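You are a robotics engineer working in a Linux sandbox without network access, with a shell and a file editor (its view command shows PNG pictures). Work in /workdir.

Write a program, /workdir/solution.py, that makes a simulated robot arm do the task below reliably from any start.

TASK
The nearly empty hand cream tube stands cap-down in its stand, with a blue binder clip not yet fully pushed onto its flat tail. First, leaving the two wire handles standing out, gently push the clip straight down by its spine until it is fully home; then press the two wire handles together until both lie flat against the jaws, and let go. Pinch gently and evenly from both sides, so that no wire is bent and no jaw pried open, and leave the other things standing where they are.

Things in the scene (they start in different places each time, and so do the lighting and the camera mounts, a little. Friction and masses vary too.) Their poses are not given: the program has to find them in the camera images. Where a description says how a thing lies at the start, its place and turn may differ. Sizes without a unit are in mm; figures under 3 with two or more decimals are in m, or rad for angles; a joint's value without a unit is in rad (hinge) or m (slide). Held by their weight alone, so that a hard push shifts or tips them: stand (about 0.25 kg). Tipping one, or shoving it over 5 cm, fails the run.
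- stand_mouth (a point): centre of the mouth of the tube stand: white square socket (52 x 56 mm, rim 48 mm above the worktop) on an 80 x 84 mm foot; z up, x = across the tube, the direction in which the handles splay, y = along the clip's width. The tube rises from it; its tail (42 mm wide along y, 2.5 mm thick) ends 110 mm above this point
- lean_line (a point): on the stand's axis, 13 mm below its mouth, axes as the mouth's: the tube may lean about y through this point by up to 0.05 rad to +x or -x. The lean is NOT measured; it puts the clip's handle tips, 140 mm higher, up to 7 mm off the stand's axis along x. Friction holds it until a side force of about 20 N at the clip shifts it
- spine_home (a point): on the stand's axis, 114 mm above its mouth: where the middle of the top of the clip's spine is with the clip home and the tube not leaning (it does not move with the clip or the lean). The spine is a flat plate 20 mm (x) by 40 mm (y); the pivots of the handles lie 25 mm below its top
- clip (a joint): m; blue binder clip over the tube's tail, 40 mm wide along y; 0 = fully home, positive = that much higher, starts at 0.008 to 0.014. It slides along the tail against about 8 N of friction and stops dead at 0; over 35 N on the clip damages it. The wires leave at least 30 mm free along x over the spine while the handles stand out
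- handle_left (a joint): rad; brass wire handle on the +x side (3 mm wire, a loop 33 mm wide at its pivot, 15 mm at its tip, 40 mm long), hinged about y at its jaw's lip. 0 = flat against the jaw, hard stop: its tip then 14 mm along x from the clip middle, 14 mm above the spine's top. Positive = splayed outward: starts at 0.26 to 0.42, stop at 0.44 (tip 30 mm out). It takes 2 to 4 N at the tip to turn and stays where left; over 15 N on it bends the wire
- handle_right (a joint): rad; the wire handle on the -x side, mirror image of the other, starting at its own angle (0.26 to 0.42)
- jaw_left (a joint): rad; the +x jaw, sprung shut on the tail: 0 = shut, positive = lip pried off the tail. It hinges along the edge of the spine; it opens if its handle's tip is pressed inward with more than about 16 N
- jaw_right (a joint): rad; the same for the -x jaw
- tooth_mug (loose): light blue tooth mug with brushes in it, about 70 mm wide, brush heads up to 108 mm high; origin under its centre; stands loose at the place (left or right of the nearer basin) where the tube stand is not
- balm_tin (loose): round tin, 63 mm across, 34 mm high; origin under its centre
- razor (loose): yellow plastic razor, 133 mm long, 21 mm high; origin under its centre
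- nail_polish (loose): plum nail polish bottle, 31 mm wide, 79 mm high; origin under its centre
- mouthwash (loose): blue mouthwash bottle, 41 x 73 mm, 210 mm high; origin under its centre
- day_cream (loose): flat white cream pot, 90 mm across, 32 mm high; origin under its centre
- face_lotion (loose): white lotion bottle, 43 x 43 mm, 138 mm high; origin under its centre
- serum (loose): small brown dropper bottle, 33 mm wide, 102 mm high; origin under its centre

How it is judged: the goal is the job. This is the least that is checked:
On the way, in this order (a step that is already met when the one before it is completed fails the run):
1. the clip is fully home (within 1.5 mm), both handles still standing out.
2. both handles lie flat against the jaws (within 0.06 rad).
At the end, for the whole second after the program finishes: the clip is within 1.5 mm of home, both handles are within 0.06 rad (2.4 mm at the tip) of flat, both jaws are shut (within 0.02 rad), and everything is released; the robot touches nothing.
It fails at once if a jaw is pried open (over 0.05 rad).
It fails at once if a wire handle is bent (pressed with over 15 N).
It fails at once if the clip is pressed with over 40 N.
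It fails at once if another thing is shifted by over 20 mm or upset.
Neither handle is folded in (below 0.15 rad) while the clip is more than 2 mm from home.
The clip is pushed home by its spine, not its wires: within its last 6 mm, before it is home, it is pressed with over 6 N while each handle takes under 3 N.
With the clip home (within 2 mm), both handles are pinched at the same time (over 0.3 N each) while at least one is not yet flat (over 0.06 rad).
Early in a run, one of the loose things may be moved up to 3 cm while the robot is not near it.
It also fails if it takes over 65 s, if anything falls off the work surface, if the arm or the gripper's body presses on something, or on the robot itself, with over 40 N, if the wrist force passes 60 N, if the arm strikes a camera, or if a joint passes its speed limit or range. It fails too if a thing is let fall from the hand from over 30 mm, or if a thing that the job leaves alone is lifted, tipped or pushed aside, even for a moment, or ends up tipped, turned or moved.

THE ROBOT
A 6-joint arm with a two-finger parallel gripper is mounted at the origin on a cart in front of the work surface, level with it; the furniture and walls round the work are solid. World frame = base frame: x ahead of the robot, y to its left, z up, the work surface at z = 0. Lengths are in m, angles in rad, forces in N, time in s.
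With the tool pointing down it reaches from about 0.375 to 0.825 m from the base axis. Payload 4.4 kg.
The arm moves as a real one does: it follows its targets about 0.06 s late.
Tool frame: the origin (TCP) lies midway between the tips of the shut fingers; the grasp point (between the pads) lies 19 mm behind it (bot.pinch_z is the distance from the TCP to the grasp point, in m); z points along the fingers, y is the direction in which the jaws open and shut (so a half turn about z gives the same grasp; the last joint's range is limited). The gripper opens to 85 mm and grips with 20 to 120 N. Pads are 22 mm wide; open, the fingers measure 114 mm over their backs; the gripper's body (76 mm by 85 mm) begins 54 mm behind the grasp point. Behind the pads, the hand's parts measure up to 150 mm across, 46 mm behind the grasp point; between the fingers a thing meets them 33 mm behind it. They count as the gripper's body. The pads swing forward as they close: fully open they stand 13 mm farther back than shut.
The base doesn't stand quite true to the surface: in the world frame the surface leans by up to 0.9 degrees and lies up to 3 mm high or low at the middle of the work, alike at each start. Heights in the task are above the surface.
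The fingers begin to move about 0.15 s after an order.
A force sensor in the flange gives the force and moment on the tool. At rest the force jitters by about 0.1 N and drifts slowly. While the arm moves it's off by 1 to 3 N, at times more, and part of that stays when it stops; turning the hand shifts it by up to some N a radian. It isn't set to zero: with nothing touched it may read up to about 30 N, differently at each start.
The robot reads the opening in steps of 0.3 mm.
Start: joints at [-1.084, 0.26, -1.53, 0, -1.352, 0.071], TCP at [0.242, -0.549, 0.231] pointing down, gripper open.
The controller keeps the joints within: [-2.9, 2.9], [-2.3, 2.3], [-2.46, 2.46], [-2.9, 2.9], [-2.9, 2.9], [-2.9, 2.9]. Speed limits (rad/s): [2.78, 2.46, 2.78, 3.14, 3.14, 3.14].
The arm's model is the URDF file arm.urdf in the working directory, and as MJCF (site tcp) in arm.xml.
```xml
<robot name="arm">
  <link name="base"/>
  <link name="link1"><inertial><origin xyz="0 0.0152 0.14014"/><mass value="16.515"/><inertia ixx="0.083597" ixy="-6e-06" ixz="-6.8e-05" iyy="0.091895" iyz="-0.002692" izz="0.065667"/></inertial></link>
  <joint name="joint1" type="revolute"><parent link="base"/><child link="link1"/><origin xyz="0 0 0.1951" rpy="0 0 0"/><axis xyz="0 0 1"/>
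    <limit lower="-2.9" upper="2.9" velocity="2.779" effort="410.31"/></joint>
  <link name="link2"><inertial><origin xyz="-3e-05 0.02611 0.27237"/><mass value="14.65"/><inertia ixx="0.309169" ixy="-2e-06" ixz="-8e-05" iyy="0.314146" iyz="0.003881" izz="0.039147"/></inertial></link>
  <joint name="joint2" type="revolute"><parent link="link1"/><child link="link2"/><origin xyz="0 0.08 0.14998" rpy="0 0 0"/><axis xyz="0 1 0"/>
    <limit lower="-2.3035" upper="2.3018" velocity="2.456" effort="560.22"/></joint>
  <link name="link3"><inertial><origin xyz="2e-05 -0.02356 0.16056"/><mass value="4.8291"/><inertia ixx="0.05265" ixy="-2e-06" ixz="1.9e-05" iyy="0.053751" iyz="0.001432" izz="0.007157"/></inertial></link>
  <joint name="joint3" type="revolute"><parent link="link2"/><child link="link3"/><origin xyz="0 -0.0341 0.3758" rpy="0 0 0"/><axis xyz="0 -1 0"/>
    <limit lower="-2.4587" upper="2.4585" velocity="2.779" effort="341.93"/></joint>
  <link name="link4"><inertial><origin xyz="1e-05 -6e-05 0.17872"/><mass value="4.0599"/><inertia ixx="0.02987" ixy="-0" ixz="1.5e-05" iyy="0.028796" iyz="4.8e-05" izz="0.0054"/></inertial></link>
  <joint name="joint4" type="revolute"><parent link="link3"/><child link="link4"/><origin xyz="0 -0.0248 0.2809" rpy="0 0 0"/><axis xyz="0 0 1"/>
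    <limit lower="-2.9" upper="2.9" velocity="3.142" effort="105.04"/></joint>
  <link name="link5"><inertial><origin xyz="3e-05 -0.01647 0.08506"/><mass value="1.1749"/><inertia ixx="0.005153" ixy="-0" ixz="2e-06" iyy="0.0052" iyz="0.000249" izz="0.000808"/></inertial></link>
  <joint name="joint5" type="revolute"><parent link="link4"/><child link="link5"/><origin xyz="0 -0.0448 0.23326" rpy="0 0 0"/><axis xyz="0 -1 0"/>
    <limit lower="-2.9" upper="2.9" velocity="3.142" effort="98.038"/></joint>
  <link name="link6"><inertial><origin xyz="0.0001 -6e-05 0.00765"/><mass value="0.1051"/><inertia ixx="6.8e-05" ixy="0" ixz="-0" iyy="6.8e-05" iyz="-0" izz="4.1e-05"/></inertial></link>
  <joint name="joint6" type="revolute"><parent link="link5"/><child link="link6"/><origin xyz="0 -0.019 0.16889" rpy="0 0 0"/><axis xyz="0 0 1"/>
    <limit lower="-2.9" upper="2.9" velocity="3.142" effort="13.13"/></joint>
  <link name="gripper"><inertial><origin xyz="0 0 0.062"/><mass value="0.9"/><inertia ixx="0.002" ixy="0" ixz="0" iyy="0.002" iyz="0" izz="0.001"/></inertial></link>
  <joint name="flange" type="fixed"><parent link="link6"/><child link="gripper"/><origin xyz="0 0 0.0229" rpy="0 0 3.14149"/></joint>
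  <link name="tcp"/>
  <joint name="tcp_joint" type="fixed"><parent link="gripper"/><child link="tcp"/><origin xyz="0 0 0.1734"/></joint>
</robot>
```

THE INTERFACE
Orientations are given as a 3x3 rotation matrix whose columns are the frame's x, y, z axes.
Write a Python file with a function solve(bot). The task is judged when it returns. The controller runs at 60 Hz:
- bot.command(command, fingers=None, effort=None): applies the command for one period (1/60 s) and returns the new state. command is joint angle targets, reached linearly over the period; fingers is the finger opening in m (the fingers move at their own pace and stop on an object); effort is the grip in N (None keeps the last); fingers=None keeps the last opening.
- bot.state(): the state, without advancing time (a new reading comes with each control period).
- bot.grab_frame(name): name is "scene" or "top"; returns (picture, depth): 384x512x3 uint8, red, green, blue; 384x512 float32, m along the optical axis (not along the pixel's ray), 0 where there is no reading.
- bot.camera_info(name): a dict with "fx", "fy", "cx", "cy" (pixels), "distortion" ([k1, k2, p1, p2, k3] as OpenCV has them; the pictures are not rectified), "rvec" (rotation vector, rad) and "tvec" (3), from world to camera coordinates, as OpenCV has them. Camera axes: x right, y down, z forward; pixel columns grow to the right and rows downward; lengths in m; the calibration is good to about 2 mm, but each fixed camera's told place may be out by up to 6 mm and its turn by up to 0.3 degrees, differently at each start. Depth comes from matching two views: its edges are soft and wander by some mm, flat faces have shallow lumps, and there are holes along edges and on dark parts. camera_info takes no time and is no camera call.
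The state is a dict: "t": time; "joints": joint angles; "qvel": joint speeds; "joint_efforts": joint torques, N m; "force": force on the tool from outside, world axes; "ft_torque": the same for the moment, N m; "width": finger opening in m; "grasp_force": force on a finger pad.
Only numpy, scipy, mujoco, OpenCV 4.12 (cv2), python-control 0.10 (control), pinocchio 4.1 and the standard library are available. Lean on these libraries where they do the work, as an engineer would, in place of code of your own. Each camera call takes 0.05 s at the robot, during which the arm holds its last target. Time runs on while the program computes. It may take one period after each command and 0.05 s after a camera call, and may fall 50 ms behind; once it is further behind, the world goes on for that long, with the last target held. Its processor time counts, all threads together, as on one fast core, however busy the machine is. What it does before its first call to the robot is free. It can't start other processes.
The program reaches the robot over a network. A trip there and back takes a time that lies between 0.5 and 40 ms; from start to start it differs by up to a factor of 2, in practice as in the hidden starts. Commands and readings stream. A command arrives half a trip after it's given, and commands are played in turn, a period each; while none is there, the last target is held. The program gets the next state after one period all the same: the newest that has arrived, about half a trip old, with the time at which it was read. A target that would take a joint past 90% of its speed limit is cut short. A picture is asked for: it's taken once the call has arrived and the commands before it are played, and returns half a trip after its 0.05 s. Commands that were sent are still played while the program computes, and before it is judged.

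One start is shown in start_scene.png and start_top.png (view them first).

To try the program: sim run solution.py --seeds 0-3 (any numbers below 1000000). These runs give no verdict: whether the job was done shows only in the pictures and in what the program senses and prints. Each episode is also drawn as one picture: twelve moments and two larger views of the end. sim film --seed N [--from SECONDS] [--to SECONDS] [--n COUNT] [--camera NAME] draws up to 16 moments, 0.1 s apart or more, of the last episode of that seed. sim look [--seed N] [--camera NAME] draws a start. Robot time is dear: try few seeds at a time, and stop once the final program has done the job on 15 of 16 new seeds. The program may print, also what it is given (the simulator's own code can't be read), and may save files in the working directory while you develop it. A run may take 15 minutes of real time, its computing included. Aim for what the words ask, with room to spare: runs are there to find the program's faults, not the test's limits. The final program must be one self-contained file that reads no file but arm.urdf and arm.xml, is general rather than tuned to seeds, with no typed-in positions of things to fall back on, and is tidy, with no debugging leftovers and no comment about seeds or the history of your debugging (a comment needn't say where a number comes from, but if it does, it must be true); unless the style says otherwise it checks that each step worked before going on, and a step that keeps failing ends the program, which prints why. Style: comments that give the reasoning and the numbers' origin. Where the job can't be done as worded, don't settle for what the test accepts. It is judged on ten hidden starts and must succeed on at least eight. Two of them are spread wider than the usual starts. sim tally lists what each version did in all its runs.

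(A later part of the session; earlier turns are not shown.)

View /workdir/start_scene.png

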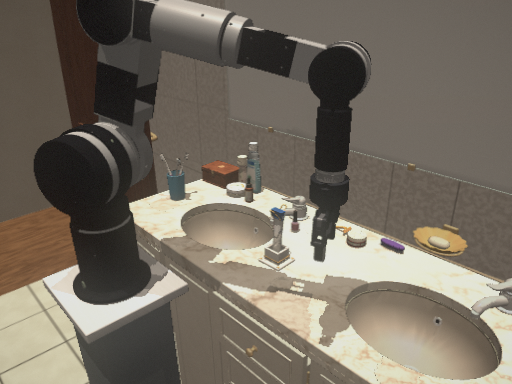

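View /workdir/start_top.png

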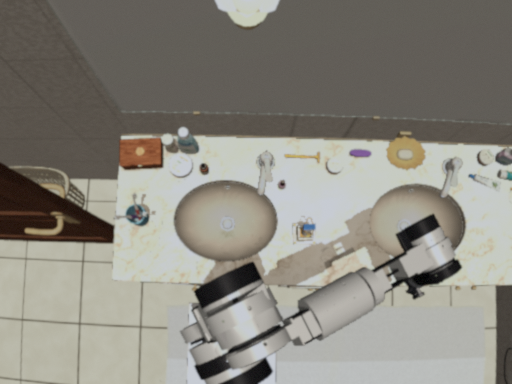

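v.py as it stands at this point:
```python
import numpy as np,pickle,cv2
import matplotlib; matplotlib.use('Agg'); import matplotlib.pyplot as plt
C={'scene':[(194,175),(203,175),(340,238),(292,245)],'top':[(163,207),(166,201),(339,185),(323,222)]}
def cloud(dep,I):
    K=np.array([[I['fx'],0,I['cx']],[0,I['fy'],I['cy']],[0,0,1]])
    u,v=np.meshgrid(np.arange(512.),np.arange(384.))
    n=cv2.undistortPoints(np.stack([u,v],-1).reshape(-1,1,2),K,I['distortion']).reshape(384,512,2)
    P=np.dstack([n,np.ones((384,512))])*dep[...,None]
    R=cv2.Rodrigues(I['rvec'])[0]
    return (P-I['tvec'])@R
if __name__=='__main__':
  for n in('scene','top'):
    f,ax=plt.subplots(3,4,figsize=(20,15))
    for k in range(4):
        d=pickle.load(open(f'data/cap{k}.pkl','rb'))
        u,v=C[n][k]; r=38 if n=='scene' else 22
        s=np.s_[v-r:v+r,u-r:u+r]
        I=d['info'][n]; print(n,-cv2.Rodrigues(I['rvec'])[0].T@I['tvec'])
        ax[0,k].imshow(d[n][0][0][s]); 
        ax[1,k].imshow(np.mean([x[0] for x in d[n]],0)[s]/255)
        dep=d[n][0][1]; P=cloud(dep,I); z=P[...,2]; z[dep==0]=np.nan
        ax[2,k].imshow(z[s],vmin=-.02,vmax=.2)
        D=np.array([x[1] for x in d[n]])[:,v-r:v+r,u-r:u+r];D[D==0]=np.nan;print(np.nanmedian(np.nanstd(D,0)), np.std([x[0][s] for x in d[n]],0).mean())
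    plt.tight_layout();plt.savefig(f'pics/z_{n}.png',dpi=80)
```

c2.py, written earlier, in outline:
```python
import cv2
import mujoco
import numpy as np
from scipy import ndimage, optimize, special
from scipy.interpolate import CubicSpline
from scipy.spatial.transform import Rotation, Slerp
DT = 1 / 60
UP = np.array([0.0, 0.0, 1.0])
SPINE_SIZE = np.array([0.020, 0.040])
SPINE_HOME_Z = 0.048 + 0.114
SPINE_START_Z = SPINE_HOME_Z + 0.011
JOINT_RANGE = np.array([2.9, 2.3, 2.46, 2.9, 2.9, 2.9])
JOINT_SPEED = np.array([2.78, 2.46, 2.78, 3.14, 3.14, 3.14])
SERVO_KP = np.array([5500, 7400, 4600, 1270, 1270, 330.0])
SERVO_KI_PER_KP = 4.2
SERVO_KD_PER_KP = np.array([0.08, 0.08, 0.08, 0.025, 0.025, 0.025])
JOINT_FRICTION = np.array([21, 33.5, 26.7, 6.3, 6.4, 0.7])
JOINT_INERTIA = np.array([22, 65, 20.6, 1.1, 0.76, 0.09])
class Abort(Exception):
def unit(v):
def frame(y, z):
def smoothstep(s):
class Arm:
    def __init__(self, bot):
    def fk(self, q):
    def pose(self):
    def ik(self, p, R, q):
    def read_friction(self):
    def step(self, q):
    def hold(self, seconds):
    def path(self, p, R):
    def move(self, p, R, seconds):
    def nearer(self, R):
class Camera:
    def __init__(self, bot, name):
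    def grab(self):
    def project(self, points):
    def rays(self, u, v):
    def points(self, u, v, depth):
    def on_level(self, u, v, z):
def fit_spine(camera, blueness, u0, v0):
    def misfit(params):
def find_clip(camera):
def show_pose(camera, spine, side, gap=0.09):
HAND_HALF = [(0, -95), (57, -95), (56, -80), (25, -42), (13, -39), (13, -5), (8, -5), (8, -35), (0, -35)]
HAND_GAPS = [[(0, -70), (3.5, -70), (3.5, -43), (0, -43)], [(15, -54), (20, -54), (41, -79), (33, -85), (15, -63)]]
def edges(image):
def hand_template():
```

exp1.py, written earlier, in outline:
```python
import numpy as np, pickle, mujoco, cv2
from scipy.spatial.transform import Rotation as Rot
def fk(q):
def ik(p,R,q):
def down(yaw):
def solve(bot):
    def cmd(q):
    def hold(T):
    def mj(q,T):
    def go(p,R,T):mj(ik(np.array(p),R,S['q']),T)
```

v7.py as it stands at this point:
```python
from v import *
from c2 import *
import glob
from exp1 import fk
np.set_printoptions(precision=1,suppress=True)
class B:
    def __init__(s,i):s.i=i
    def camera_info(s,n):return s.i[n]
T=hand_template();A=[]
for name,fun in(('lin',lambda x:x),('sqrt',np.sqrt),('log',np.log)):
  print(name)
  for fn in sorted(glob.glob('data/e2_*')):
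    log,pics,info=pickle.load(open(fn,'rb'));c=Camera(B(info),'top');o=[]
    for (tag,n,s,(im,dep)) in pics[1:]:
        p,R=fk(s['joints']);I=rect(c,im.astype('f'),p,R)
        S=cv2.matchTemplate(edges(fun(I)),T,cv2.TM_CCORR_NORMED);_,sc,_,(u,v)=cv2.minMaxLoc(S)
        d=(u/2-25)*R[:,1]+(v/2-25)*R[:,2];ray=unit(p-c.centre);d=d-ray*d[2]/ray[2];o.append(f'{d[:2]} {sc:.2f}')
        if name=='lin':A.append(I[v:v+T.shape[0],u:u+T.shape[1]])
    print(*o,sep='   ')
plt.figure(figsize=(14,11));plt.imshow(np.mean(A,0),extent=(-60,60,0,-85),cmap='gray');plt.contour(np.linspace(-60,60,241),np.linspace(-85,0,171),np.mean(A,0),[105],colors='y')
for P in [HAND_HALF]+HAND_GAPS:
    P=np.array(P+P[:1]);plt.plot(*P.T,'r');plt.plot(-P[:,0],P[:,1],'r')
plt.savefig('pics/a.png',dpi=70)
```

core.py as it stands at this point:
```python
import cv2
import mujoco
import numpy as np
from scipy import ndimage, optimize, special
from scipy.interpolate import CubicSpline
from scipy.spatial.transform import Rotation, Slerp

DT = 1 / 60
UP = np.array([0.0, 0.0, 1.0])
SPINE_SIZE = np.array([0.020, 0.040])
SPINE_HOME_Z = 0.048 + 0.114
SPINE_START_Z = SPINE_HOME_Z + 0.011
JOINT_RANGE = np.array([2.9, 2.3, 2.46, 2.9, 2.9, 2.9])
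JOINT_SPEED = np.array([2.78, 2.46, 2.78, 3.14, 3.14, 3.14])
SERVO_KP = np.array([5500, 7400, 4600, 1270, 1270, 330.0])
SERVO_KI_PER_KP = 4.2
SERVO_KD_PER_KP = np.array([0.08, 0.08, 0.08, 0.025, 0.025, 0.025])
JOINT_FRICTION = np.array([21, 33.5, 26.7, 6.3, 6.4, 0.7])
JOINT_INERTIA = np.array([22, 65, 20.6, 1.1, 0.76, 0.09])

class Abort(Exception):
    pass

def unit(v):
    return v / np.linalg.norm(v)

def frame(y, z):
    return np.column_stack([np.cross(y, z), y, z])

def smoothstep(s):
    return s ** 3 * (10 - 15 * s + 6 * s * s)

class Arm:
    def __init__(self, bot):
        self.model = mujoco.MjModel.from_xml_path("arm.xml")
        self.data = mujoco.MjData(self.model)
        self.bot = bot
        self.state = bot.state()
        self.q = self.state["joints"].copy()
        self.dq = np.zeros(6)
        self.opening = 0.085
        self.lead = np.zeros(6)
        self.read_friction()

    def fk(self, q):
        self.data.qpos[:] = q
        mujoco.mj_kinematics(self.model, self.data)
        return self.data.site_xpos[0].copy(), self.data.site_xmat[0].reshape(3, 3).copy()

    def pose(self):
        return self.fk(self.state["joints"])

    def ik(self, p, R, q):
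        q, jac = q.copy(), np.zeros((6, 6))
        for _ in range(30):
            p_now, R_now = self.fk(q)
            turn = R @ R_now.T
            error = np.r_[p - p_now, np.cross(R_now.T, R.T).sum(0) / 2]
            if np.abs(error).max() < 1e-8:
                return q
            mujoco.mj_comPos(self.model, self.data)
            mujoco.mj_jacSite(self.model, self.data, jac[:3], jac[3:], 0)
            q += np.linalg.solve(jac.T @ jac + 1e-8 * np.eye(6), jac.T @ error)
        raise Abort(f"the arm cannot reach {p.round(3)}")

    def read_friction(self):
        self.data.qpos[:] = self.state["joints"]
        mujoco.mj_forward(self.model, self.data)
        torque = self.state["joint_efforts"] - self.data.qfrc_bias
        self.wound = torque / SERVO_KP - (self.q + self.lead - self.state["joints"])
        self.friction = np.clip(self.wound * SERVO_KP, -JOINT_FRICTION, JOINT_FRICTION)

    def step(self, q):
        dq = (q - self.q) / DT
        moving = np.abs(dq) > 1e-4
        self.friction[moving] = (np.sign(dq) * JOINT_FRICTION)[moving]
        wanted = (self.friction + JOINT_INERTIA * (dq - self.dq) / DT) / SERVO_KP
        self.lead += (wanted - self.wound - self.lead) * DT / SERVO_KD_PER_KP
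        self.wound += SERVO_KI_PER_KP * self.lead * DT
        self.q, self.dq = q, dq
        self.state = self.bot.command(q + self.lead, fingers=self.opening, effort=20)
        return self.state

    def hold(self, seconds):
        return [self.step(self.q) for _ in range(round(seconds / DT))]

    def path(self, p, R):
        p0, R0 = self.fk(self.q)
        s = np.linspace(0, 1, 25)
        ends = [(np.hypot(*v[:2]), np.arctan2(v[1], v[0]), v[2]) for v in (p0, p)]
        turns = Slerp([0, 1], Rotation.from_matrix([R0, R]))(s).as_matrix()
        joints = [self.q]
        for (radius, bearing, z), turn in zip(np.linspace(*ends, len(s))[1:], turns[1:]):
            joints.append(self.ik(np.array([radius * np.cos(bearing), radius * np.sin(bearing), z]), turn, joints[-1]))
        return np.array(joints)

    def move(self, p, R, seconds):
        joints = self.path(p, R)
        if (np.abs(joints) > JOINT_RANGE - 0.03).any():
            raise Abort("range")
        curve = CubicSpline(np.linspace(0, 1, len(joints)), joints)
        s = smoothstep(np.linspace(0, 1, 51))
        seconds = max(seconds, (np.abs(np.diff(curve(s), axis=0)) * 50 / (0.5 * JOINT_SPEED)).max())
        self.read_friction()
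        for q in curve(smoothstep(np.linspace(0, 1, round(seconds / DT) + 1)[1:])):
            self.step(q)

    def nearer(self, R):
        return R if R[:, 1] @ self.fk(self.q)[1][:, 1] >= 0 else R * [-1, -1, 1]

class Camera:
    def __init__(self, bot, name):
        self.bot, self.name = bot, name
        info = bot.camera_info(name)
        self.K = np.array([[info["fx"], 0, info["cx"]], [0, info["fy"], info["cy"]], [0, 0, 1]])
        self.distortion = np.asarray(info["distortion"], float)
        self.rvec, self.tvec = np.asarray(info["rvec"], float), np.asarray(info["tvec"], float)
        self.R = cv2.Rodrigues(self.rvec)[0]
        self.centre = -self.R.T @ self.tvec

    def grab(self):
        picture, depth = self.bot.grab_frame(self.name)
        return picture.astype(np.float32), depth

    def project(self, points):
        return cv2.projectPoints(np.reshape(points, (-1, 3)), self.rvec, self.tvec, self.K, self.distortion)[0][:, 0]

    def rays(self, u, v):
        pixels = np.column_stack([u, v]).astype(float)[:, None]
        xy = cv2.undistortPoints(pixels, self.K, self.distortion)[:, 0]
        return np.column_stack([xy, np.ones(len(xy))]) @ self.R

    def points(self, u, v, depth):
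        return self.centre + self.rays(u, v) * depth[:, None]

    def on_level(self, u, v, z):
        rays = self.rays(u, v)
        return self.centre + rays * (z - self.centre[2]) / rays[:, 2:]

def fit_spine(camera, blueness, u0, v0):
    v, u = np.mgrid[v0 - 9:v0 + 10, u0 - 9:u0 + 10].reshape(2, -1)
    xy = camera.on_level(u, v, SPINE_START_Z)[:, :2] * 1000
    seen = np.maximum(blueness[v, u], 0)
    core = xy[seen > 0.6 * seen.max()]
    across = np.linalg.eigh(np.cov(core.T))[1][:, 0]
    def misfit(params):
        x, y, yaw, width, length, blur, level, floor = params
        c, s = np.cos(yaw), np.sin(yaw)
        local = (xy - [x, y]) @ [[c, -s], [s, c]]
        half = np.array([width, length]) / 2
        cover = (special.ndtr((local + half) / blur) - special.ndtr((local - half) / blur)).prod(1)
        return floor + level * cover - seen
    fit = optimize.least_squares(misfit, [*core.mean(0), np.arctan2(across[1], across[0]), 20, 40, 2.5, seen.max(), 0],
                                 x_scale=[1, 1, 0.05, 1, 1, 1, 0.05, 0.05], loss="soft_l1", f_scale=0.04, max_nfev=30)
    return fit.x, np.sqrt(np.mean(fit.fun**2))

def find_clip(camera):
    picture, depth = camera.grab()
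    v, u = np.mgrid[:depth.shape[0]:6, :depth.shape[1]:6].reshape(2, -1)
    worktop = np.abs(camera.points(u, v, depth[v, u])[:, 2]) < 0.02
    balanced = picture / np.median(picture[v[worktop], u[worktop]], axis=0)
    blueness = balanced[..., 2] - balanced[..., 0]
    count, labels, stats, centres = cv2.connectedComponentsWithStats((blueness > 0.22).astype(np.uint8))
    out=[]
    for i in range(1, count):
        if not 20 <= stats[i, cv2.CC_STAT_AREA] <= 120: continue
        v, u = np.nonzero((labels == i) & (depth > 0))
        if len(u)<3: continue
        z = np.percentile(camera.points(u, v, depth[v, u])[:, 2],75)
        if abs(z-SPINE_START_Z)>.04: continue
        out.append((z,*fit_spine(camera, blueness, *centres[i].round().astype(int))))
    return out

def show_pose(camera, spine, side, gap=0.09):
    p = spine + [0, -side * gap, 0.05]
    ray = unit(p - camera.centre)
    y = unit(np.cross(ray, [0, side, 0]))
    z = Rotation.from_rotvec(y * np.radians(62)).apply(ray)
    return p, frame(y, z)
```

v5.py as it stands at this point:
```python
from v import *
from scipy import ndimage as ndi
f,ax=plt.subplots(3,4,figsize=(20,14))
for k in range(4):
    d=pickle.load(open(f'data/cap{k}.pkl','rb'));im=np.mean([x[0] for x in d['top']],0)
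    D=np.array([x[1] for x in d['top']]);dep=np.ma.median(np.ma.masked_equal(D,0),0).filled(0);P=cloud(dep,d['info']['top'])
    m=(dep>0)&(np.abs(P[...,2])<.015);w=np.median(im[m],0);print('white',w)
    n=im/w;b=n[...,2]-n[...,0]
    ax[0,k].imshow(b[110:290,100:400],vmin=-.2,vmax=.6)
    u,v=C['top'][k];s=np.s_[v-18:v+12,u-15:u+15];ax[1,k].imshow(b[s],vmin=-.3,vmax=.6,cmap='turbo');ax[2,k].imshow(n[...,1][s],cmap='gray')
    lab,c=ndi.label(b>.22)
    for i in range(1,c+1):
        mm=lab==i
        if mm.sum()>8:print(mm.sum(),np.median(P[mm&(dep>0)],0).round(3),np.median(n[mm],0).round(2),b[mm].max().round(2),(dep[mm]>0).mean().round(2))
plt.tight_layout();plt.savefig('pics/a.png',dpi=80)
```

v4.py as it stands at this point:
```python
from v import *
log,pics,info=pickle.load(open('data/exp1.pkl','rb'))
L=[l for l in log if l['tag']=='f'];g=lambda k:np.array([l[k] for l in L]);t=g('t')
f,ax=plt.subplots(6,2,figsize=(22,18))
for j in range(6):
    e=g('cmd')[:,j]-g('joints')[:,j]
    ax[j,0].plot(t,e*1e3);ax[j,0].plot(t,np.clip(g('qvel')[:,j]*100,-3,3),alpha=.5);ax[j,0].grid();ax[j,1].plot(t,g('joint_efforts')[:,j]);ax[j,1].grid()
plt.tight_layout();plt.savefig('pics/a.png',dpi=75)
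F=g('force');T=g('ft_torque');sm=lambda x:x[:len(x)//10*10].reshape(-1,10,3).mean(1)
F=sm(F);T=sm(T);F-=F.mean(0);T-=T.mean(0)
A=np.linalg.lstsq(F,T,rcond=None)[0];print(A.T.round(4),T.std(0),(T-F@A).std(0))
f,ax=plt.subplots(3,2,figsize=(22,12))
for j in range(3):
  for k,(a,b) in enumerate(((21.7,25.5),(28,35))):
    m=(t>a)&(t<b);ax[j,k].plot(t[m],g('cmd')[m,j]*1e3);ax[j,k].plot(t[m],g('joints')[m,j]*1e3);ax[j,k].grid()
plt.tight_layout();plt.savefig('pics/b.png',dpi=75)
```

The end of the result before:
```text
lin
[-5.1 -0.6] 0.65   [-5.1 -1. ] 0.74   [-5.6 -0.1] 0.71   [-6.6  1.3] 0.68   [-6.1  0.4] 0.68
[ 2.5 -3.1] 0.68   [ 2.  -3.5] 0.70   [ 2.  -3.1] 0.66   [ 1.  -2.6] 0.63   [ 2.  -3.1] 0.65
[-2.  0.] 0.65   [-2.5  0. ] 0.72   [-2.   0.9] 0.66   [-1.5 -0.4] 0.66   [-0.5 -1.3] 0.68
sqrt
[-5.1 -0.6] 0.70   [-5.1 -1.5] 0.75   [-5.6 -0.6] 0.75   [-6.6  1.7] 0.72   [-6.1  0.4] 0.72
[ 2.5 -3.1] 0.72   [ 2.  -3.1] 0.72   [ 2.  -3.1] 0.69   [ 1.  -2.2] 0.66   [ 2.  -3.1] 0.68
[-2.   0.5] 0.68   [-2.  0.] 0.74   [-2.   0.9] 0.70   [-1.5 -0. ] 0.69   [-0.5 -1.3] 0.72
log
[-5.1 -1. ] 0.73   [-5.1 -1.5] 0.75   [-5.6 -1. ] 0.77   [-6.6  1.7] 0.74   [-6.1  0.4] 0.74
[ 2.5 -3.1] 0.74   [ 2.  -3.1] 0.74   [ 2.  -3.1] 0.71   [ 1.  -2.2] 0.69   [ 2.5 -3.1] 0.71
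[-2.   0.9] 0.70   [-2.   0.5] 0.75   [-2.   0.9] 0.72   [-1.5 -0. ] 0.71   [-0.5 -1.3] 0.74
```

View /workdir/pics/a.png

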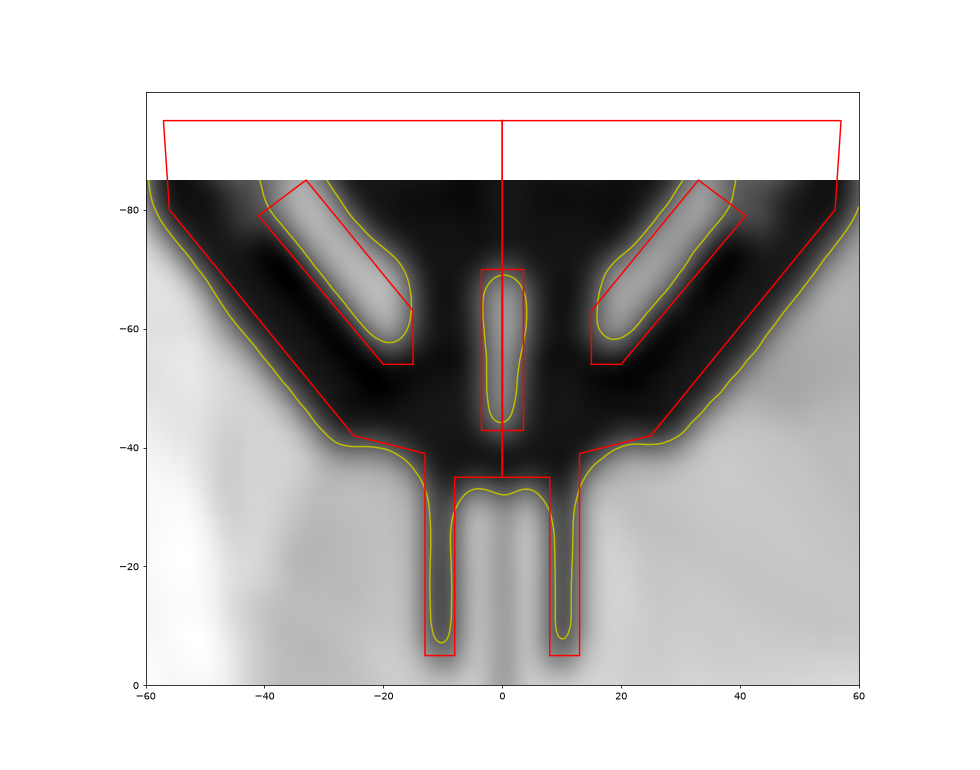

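```bash
cd /workdir; python3 - <<'E'
s=open('core.py').read()
s=s[:s.index('def fit_spine')]
s+='''
def fit_spine(camera, blueness, u0, v0):
    v, u = np.mgrid[v0 - 9:v0 + 10, u0 - 9:u0 + 10].reshape(2, -1)
    xy = camera.on_level(u, v, SPINE_START_Z)[:, :2] * 1000
    seen = np.maximum(blueness[v, u], 0)
    core = xy[seen > 0.6 * seen.max()]
    across = np.linalg.eigh(np.cov(core.T))[1][:, 0]
    def misfit(params):
        x, y, yaw, width, length, blur, level, floor = params
        c, s = np.cos(yaw), np.sin(yaw)
        local = (xy - [x, y]) @ [[c, -s], [s, c]]
        half = np.array([width, length]) / 2
        cover = (special.ndtr((local + half) / blur) - special.ndtr((local - half) / blur)).prod(1)
        return floor + level * cover - seen
    fit = optimize.least_squares(misfit, [*core.mean(0), np.arctan2(across[1], across[0]), 20, 40, 2.5, seen.max(), 0],
                                 x_scale=[1, 1, 0.05, 1, 1, 1, 0.05, 0.05], loss="soft_l1", f_scale=0.04, max_nfev=30)
    return fit.x

def find_clip(camera, picture, depth):
    v, u = np.mgrid[:depth.shape[0]:6, :depth.shape[1]:6].reshape(2, -1)
    worktop = np.abs(camera.points(u, v, depth[v, u])[:, 2]) < 0.02
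    balanced = picture / np.median(picture[v[worktop], u[worktop]], axis=0)
    blueness = balanced[..., 2] - balanced[..., 0]
    count, labels, stats, centres = cv2.connectedComponentsWithStats((blueness > 0.18).astype(np.uint8))
    for i in range(1, count):
        if not 20 <= stats[i, cv2.CC_STAT_AREA] <= 120: continue
        v, u = np.nonzero((labels == i) & (depth > 0))
        if len(u)<3: continue
        z = np.percentile(camera.points(u, v, depth[v, u])[:, 2],75)
        if abs(z-SPINE_START_Z)>.04: continue
        r=fit_spine(camera, blueness, *centres[i].round().astype(int));print(r.round(2))
        if 12<r[3]<24 and 32<r[4]<46: return np.array([r[0]/1000,r[1]/1000,r[2]])

def show_pose(camera, p, side):
    ray = unit(p - camera.centre)
    y = unit(np.cross(ray, [0, side, 0]))
    z = Rotation.from_rotvec(y * np.radians(62)).apply(ray)
    return frame(y, z)

HAND_HALF = [(0, -95), (59, -95), (59, -80), (29, -41.5), (17, -40.5), (13, -36), (13, -5.5), (8, -5.5), (8, -34), (0, -34)]
HAND_GAPS = [[(0, -70), (3.5, -70), (3.5, -44), (0, -44)], [(15, -58), (22, -57.5), (41, -81), (39, -88), (32, -88), (15, -67.5)]]

def edges(image):
    image = cv2.GaussianBlur(image, (0, 0), 2)
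    return np.dstack([cv2.Sobel(image, cv2.CV_32F, 1, 0), cv2.Sobel(image, cv2.CV_32F, 0, 1)])

def hand_template():
    mask = np.ones((2 * 95 + 1, 2 * 120 + 1), np.float32)
    for polygon, shade in [(HAND_HALF, 0)] + [(gap, 1) for gap in HAND_GAPS]:
        for side in (1, -1):
            cv2.fillPoly(mask, [np.int32((np.array(polygon) * [side, 1] + [60, 95]) * 2)], shade)
    return edges(cv2.GaussianBlur(mask, (0, 0), 4))[20:]

def hand_offset(camera, picture, p, R):
    z, y = np.mgrid[-110:25.1:0.5, -85:85.1:0.5] / 1000
    uv = camera.project(p + y[..., None] * R[:, 1] + z[..., None] * R[:, 2]).reshape(*y.shape, 2)
    flat = cv2.remap(np.sqrt(picture.mean(2)), uv.astype(np.float32), None, cv2.INTER_CUBIC)
    _, score, _, corner = cv2.minMaxLoc(cv2.matchTemplate(edges(flat), hand_template(), cv2.TM_CCORR_NORMED))
    offset = R[:, 1:] @ (np.array(corner) / 2 - 25) / 1000
    ray = p - camera.centre
    return offset - ray * offset[2] / ray[2], score

def mean_wrench(states):
    return np.mean([np.r_[s["force"], s["ft_torque"]] for s in states], axis=0)

def tip_height(width):
    return np.sqrt(0.040 ** 2 - (width / 2 - 0.0015 - 0.0051) ** 2) - 0.025

def pad_setback(width):
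    return 0.0567 - np.sqrt(0.057 ** 2 - (width / 2 - 0.0055) ** 2)
'''
open('core.py','w').write(s)
E
cp core.py c2.py; cat > v7.py <<'E'
from v import *
from c2 import *
import glob,time
from exp1 import fk
np.set_printoptions(precision=2,suppress=True,linewidth=150)
class B:
    def __init__(s,i):s.i=i
    def camera_info(s,n):return s.i[n]
for fn in sorted(glob.glob('data/e2_*')):
    log,pics,info=pickle.load(open(fn,'rb'));c=Camera(B(info),'top');o=[]
    for (tag,n,s,(im,dep)) in pics:
        t=time.time();d,sc=hand_offset(c,im.astype('f'),*fk(s['joints']));print(d*1e3,round(sc,2),round(time.time()-t,2),end=' ');find_clip(c,im.astype('f'),dep)
    L=[l for l in log if l['tag']=='f']
    if L:
        F=np.array([l['force'] for l in L]);T=np.array([l['ft_torque'] for l in L]);sm=lambda x:x[:len(x)//10*10].reshape(-1,10,3).mean(1)
        F=sm(F);T=sm(T);F-=F.mean(0);T-=T.mean(0);A=np.linalg.lstsq(F,T,rcond=None)[0];print(A.T*1e3,F.std(0),T.std(0)*1e3,(T-F@A).std(0)*1e3)
E
python3 v7.py
```

```text
[-16.82 -14.84   0.  ] 0.19 0.07 [521.21 282.77   2.6   15.74  39.08   2.3    0.43   0.  ]
[-5.58 -0.12  0.  ] 0.8 0.06 [521.2  282.76   2.6   15.72  39.08   2.31   0.43   0.  ]
[-5.1 -0.6  0. ] 0.85 0.06 [521.18 282.7    2.61  15.67  39.09   2.29   0.43   0.  ]
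[-5.58 -0.57  0.  ] 0.87 0.06 [521.2  282.75   2.6   15.69  39.03   2.28   0.42   0.  ]
[-6.59  1.3   0.  ] 0.84 0.06 [-6.08  0.87 -0.  ] 0.86 0.06 [521.2  282.76   2.6   15.76  39.15   2.34   0.43   0.  ]
[-7.68  3.72 -0.  ] 0.22 0.06 [551.98 278.55   2.64  15.79  38.72   2.29   0.32   0.  ]
[ 2.54 -2.17  0.  ] 0.83 0.06 [551.96 278.51   2.64  15.8   38.71   2.26   0.32   0.  ]
[ 2.05 -2.61  0.  ] 0.84 0.06 [551.98 278.52   2.64  15.81  38.82   2.28   0.33   0.  ]
[ 2.04 -2.62  0.  ] 0.81 0.06 [551.99 278.56   2.64  15.8   38.85   2.31   0.33   0.  ]
[ 1.02 -2.65  0.  ] 0.8 0.06 [ 2.03 -2.64  0.  ] 0.85 0.05 [551.99 278.57   2.64  15.83  38.87   2.29   0.32   0.  ]
[-9.96  1.11  0.  ] 0.21 0.06 [ 368.13 -275.16    2.69   16.92   36.83    2.23    0.43    0.01]
[-2.53  0.02  0.  ] 0.82 0.06 [ 368.08 -275.21    2.69   16.83   36.83    2.22    0.42    0.01]
[-2.53  0.03  0.  ] 0.86 0.06 [ 368.12 -275.21    2.69   16.84   36.85    2.27    0.43    0.01]
[-2.02  0.01  0.  ] 0.81 0.06 [ 368.13 -275.19    2.69   16.88   36.85    2.27    0.43    0.01]
[-1.52 -0.45  0.  ] 0.83 0.06 [ 368.11 -275.2     2.69   16.83   36.74    2.25    0.42    0.01]
[-1.02 -0.89  0.  ] 0.84 0.06 [[ -2.85  59.28  20.85]
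 [-56.36  -1.05 -29.85]
 [-23.19  30.39  -0.97]] [0.44 0.27 0.39] [19.13 28.08 14.05] [6.03 5.1  3.17]
```

```bash
cd /workdir; cat > task.txt <<'E'

def locate(arm, camera):
    sights=[find_clip(camera, *camera.grab())]
    x, y, _ = sights[0]; side = np.sign(y)
    arm.opening = 0
    p, R = arm.pose(); arm.move(p + 0.1 * UP, R, 0.8)
    offsets=[]
    for k, dx in enumerate((-0.02, 0.02)):
        p = np.array([max(x, 0.46) + dx, y - side * 0.09, SPINE_START_Z + 0.055])
        R = arm.nearer(show_pose(camera, p, side))
        if k == 0: arm.move(p + 0.1 * UP, R, 2.5)
        arm.move(p, R, 1.0); arm.hold(0.3)
        picture, depth = camera.grab()
        d, score = hand_offset(camera, picture, *arm.pose()); print('hand', (d*1e3).round(1), score)
        offsets.append(d); sights.append(find_clip(camera, picture, depth))
    x, y, yaw = np.median(sights, 0)
    return np.array([x, y, SPINE_START_Z]) - np.mean(offsets, 0), np.array([np.cos(yaw), np.sin(yaw), 0])

def upright(arm, p, y):
    options = []
    for sign in (1, -1):
        R = frame(sign * y, -UP)
        try: J = arm.path(p, R)
        except Abort: continue
        if np.abs(J[:, 5]).max() < 2.8: options.append((abs(J[-1, 5] - J[0, 5]), sign))
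    return frame(min(options)[1] * y, -UP)

def push(arm, spine, across, bot, sc):
    p = spine + 0.055 * UP
    R = upright(arm, p, np.cross(UP, across))
    arm.move(p, R, 2.0)
    bot.tag = 'down'
    p = spine + 0.018 * UP
    arm.move(p, R, 1.2)
    zero = mean_wrench(arm.hold(0.3)); sc.grab()
    bot.tag = 'push'
    arm.read_friction()
    touch = None; slide = []; speed = 0; recent = []
    while True:
        z = arm.pose()[0][2]
        travel = 0 if touch is None else touch - z
        speed += np.clip((0.004 if travel < 0.005 else 0.002) - speed, -0.0002, 0.0002)
        p = p - speed * DT * UP
        f = arm.step(arm.ik(p, R, arm.q))["force"] - zero[:3]
        recent = recent[-2:] + [f[2]]; load = np.mean(recent)
        if touch is None and load > 4: touch = z
        if 0.001 < travel < 0.005: slide.append(load)
        limit = 18 if travel < 0.005 else max(14, np.median(slide) + 6)
        if load > limit or p[2] < SPINE_HOME_Z - 0.016: break
    print('push', touch, z, travel, np.median(slide), load)
    bot.tag = 'up'
    arm.move(p + 0.04 * UP, R, 1.5)
    return np.r_[spine[:2], z], R

def pinch(arm, home, across, bot, sc):
    height = lambda w: (tip_height(w) - pad_setback(w) - 0.011) * UP
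    p = home + 0.04 * UP
    R = upright(arm, p, across)
    arm.opening = 0.078
    bot.tag = 'turn'
    arm.move(p, R, 1.3)
    bot.tag = 'lower'
    w = 0.066
    arm.move(home + height(w), R, 1.5)
    arm.opening = 0.072
    zero = mean_wrench(arm.hold(0.6)[-20:]); sc.grab()
    bot.tag = 'pinch'; w = 0.072
    arm.read_friction(); n=0
    while w > 0.029:
        w -= (0.004 if w > 0.035 else 0.001) * DT
        arm.opening = w
        s = arm.step(arm.ik(home + height(min(w + 0.0004, 0.066)), R, arm.q))
        if s["grasp_force"] > 8: break
    bot.tag = 'hold'
    arm.hold(0.4); print('pinch', w, arm.state['width'], arm.state['grasp_force']); sc.grab()
    bot.tag = 'open'
    arm.opening = 0.07; arm.hold(0.8)
    p = arm.fk(arm.q)[0]; arm.move(p + 0.08 * UP, R, 1.2); sc.grab()

def solve(bot):
    bot=Rec(bot);arm=Arm(bot);bot.arm=arm;camera=Camera(bot,'top');sc=Camera(bot,'scene')
    try:
        spine, across = locate(arm, camera); sc.grab(); print(spine, across)
        home, R = push(arm, spine, across, bot, sc)
        ray = spine - camera.centre
        home[:2] += ray[:2] / ray[2] * (home[2] - SPINE_HOME_Z)
        pinch(arm, home, across, bot, sc)
    finally: bot.save('e3')
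E
cat core.py rec.txt task.txt > exp3.py; sim run exp3.py --seeds 2
cat > pl.py <<'E'
from v import *
from exp1 import fk
from core import Camera
import sys
class B:
    def __init__(s,i):s.i=i
    def camera_info(s,n):return s.i[n]
fs=sys.argv[1:]
f,ax=plt.subplots(5,len(fs),figsize=(max(16,7*len(fs)),17),squeeze=False);f2,ax2=plt.subplots(len(fs),5,figsize=(20,6*len(fs)),squeeze=False)
for k,fn in enumerate(fs):
    log,pics,info=pickle.load(open(f'data/{fn}.pkl','rb'))
    for row,tags in((0,('push','up')),(1,('pinch','hold','open'))):
        i0=[i for i,l in enumerate(log) if l['tag']==tags[0]][0];L=[l for l in log if l['tag'] in tags];g=lambda k:np.array([l[k] for l in L]);t=g('t')
        p0,R=fk(L[0]['ref']);A=np.c_[R[:,1],R[:,0],[0,0,1]] if row else np.c_[R[:,0],R[:,1],[0,0,1]]
        F=(g('force')-np.mean([l['force'] for l in log[i0-15:i0]],0))@A;T=(g('ft_torque')-np.mean([l['ft_torque'] for l in log[i0-15:i0]],0))
        P=(np.array([fk(q)[0] for q in g('joints')])-p0)@A*1e3
        if row==0:ax[0,k].plot(t,F);ax[0,k].plot(t,P[:,:2],':');ax[0,k].plot(t,np.minimum(P[:,2],0)/3,'k')
        else:
            sm=lambda x:cv2.blur(x,(1,5))
            ax[1,k].plot(t,sm(F));ax[1,k].plot(t,g('grasp_force'),'k');ax[2,k].plot(t,sm(np.cross([0,0,1],T)@A[:,:2])/.162);ax[2,k].plot(t,sm(T)[:,2]*10)
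            ax[3,k].plot(t,P);ax[3,k].set_ylim(-8,18);ax[4,k].plot(t,g('width')*1e3);ax[4,k].plot(t,g('wc')*1e3)
    c=Camera(B(info),'scene');u,v=c.project(np.r_[p0[:2],.12])[0];r=.13*409/np.linalg.norm(p0-c.centre)
    for a,pc in zip(ax2[k],[p for p in pics if p[1]=='scene']):a.imshow(pc[3][0],interpolation='lanczos');a.set_xlim(u-r*.65,u+r*.65);a.set_ylim(v+r*1.1,v-r)
for a in ax.ravel():a.grid()
f.tight_layout();f.savefig('pics/a.png',dpi=70);f2.tight_layout();f2.savefig('pics/b.png',dpi=75)
E
python3 pl.py e3_0
```

View /workdir/pics/a.png

View /workdir/pics/b.png

```text
seed 2: ran (43.57 s, 0.44 s of it while the program computed)
  peaks (forces smoothed over 0.04 s; joint_speed as a share of its limit): {'wrist_N': 16.67, 'joint_speed': 0.5}
  printed:
    [4.8037e+02 2.6733e+02 2.6500e+00 1.5650e+01 3.8820e+01 2.4900e+00
     4.3000e-01 1.0000e-02]
    hand [7.1 1.9 0. ] 0.607372522354126
    [4.8036e+02 2.6732e+02 2.6400e+00 1.5660e+01 3.8900e+01 2.4900e+00
     4.3000e-01 1.0000e-02]
    hand [6.6 1.5 0. ] 0.7052555680274963
    [4.8038e+02 2.6733e+02 2.6400e+00 1.5650e+01 3.8840e+01 2.5200e+00
     4.3000e-01 1.0000e-02]
    [0.47354283 0.26561499 0.173     ] [-0.8785978   0.47756246  0.        ]
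    push 0.1739992841648333 0.16255632697240394 0.011442957192429354 7.243489542751087 14.098255678563618
    pinch 0.029383333333332793 0.029500000000000002 9.340051151812077
    saved e3 0
seed 2 drawn, picture: /workdir/pics/film_9_2.png
1 run
```

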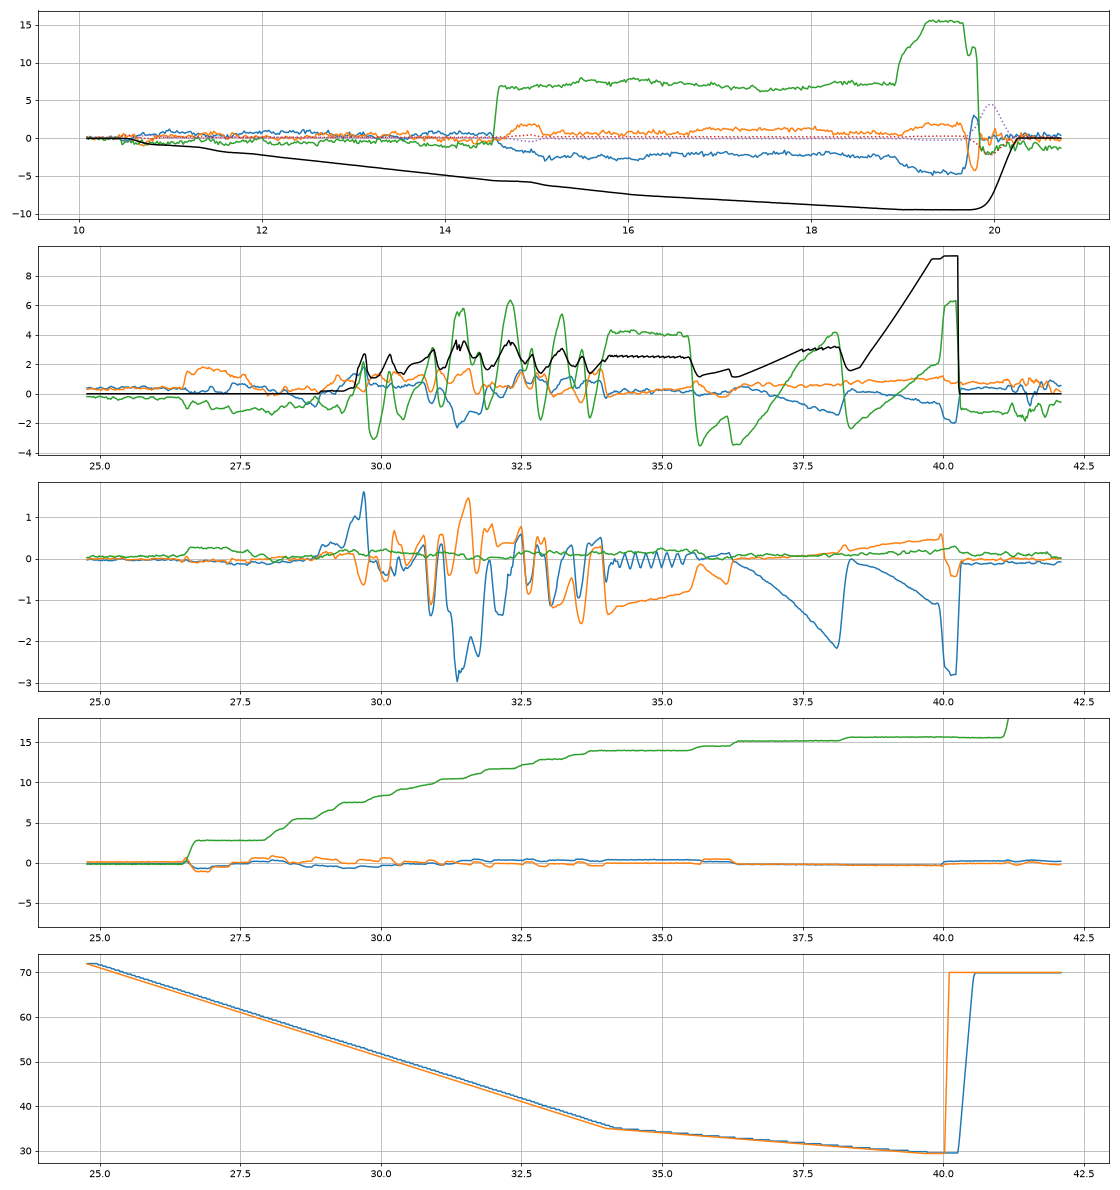

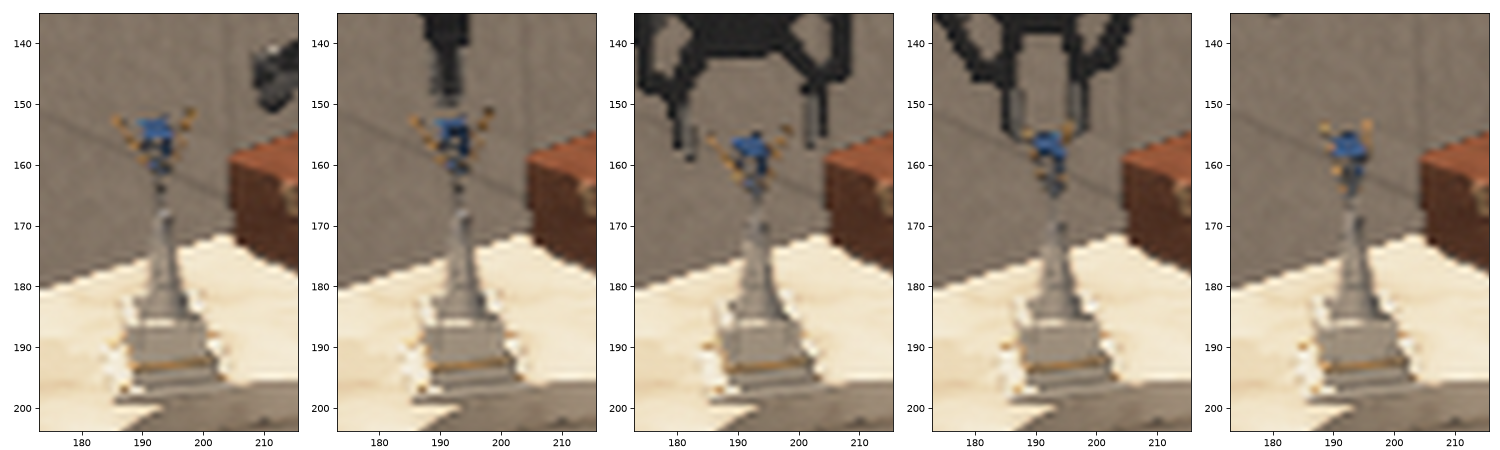

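```bash
cd /workdir; cat > pj.py <<'E'
from v import *
from exp1 import M,D
import mujoco,sys
log,pics,info=pickle.load(open(f'data/{sys.argv[1]}.pkl','rb'))
L=[l for l in log if float(sys.argv[2])<l['t']<float(sys.argv[3])];g=lambda k:np.array([l[k] for l in L]);t=g('t')
def grav(q):
    D.qpos[:]=q;D.qvel[:]=0;mujoco.mj_forward(M,D);return D.qfrc_bias.copy()
y=g('joint_efforts')-np.array([grav(x) for x in g('joints')])
f,ax=plt.subplots(8,1,figsize=(22,22))
for k,j in enumerate((0,1,2,4)):
    ax[2*k].plot(t[4:],1e3*(g('ref')[:-4,j]-g('joints')[4:,j]));ax[2*k].plot(t,1e3*(g('cmd')-g('ref'))[:,j]);ax[2*k].plot(t,np.clip(g('qvel')[:,j]*500,-8,8),alpha=.5);ax[2*k].set_ylim(-12,12);ax[2*k+1].plot(t,y[:,j])
for a in ax:a.grid()
plt.tight_layout();plt.savefig('pics/a.png',dpi=75)
E
python3 pj.py e3_0 8 40
```

View /workdir/pics/a.png

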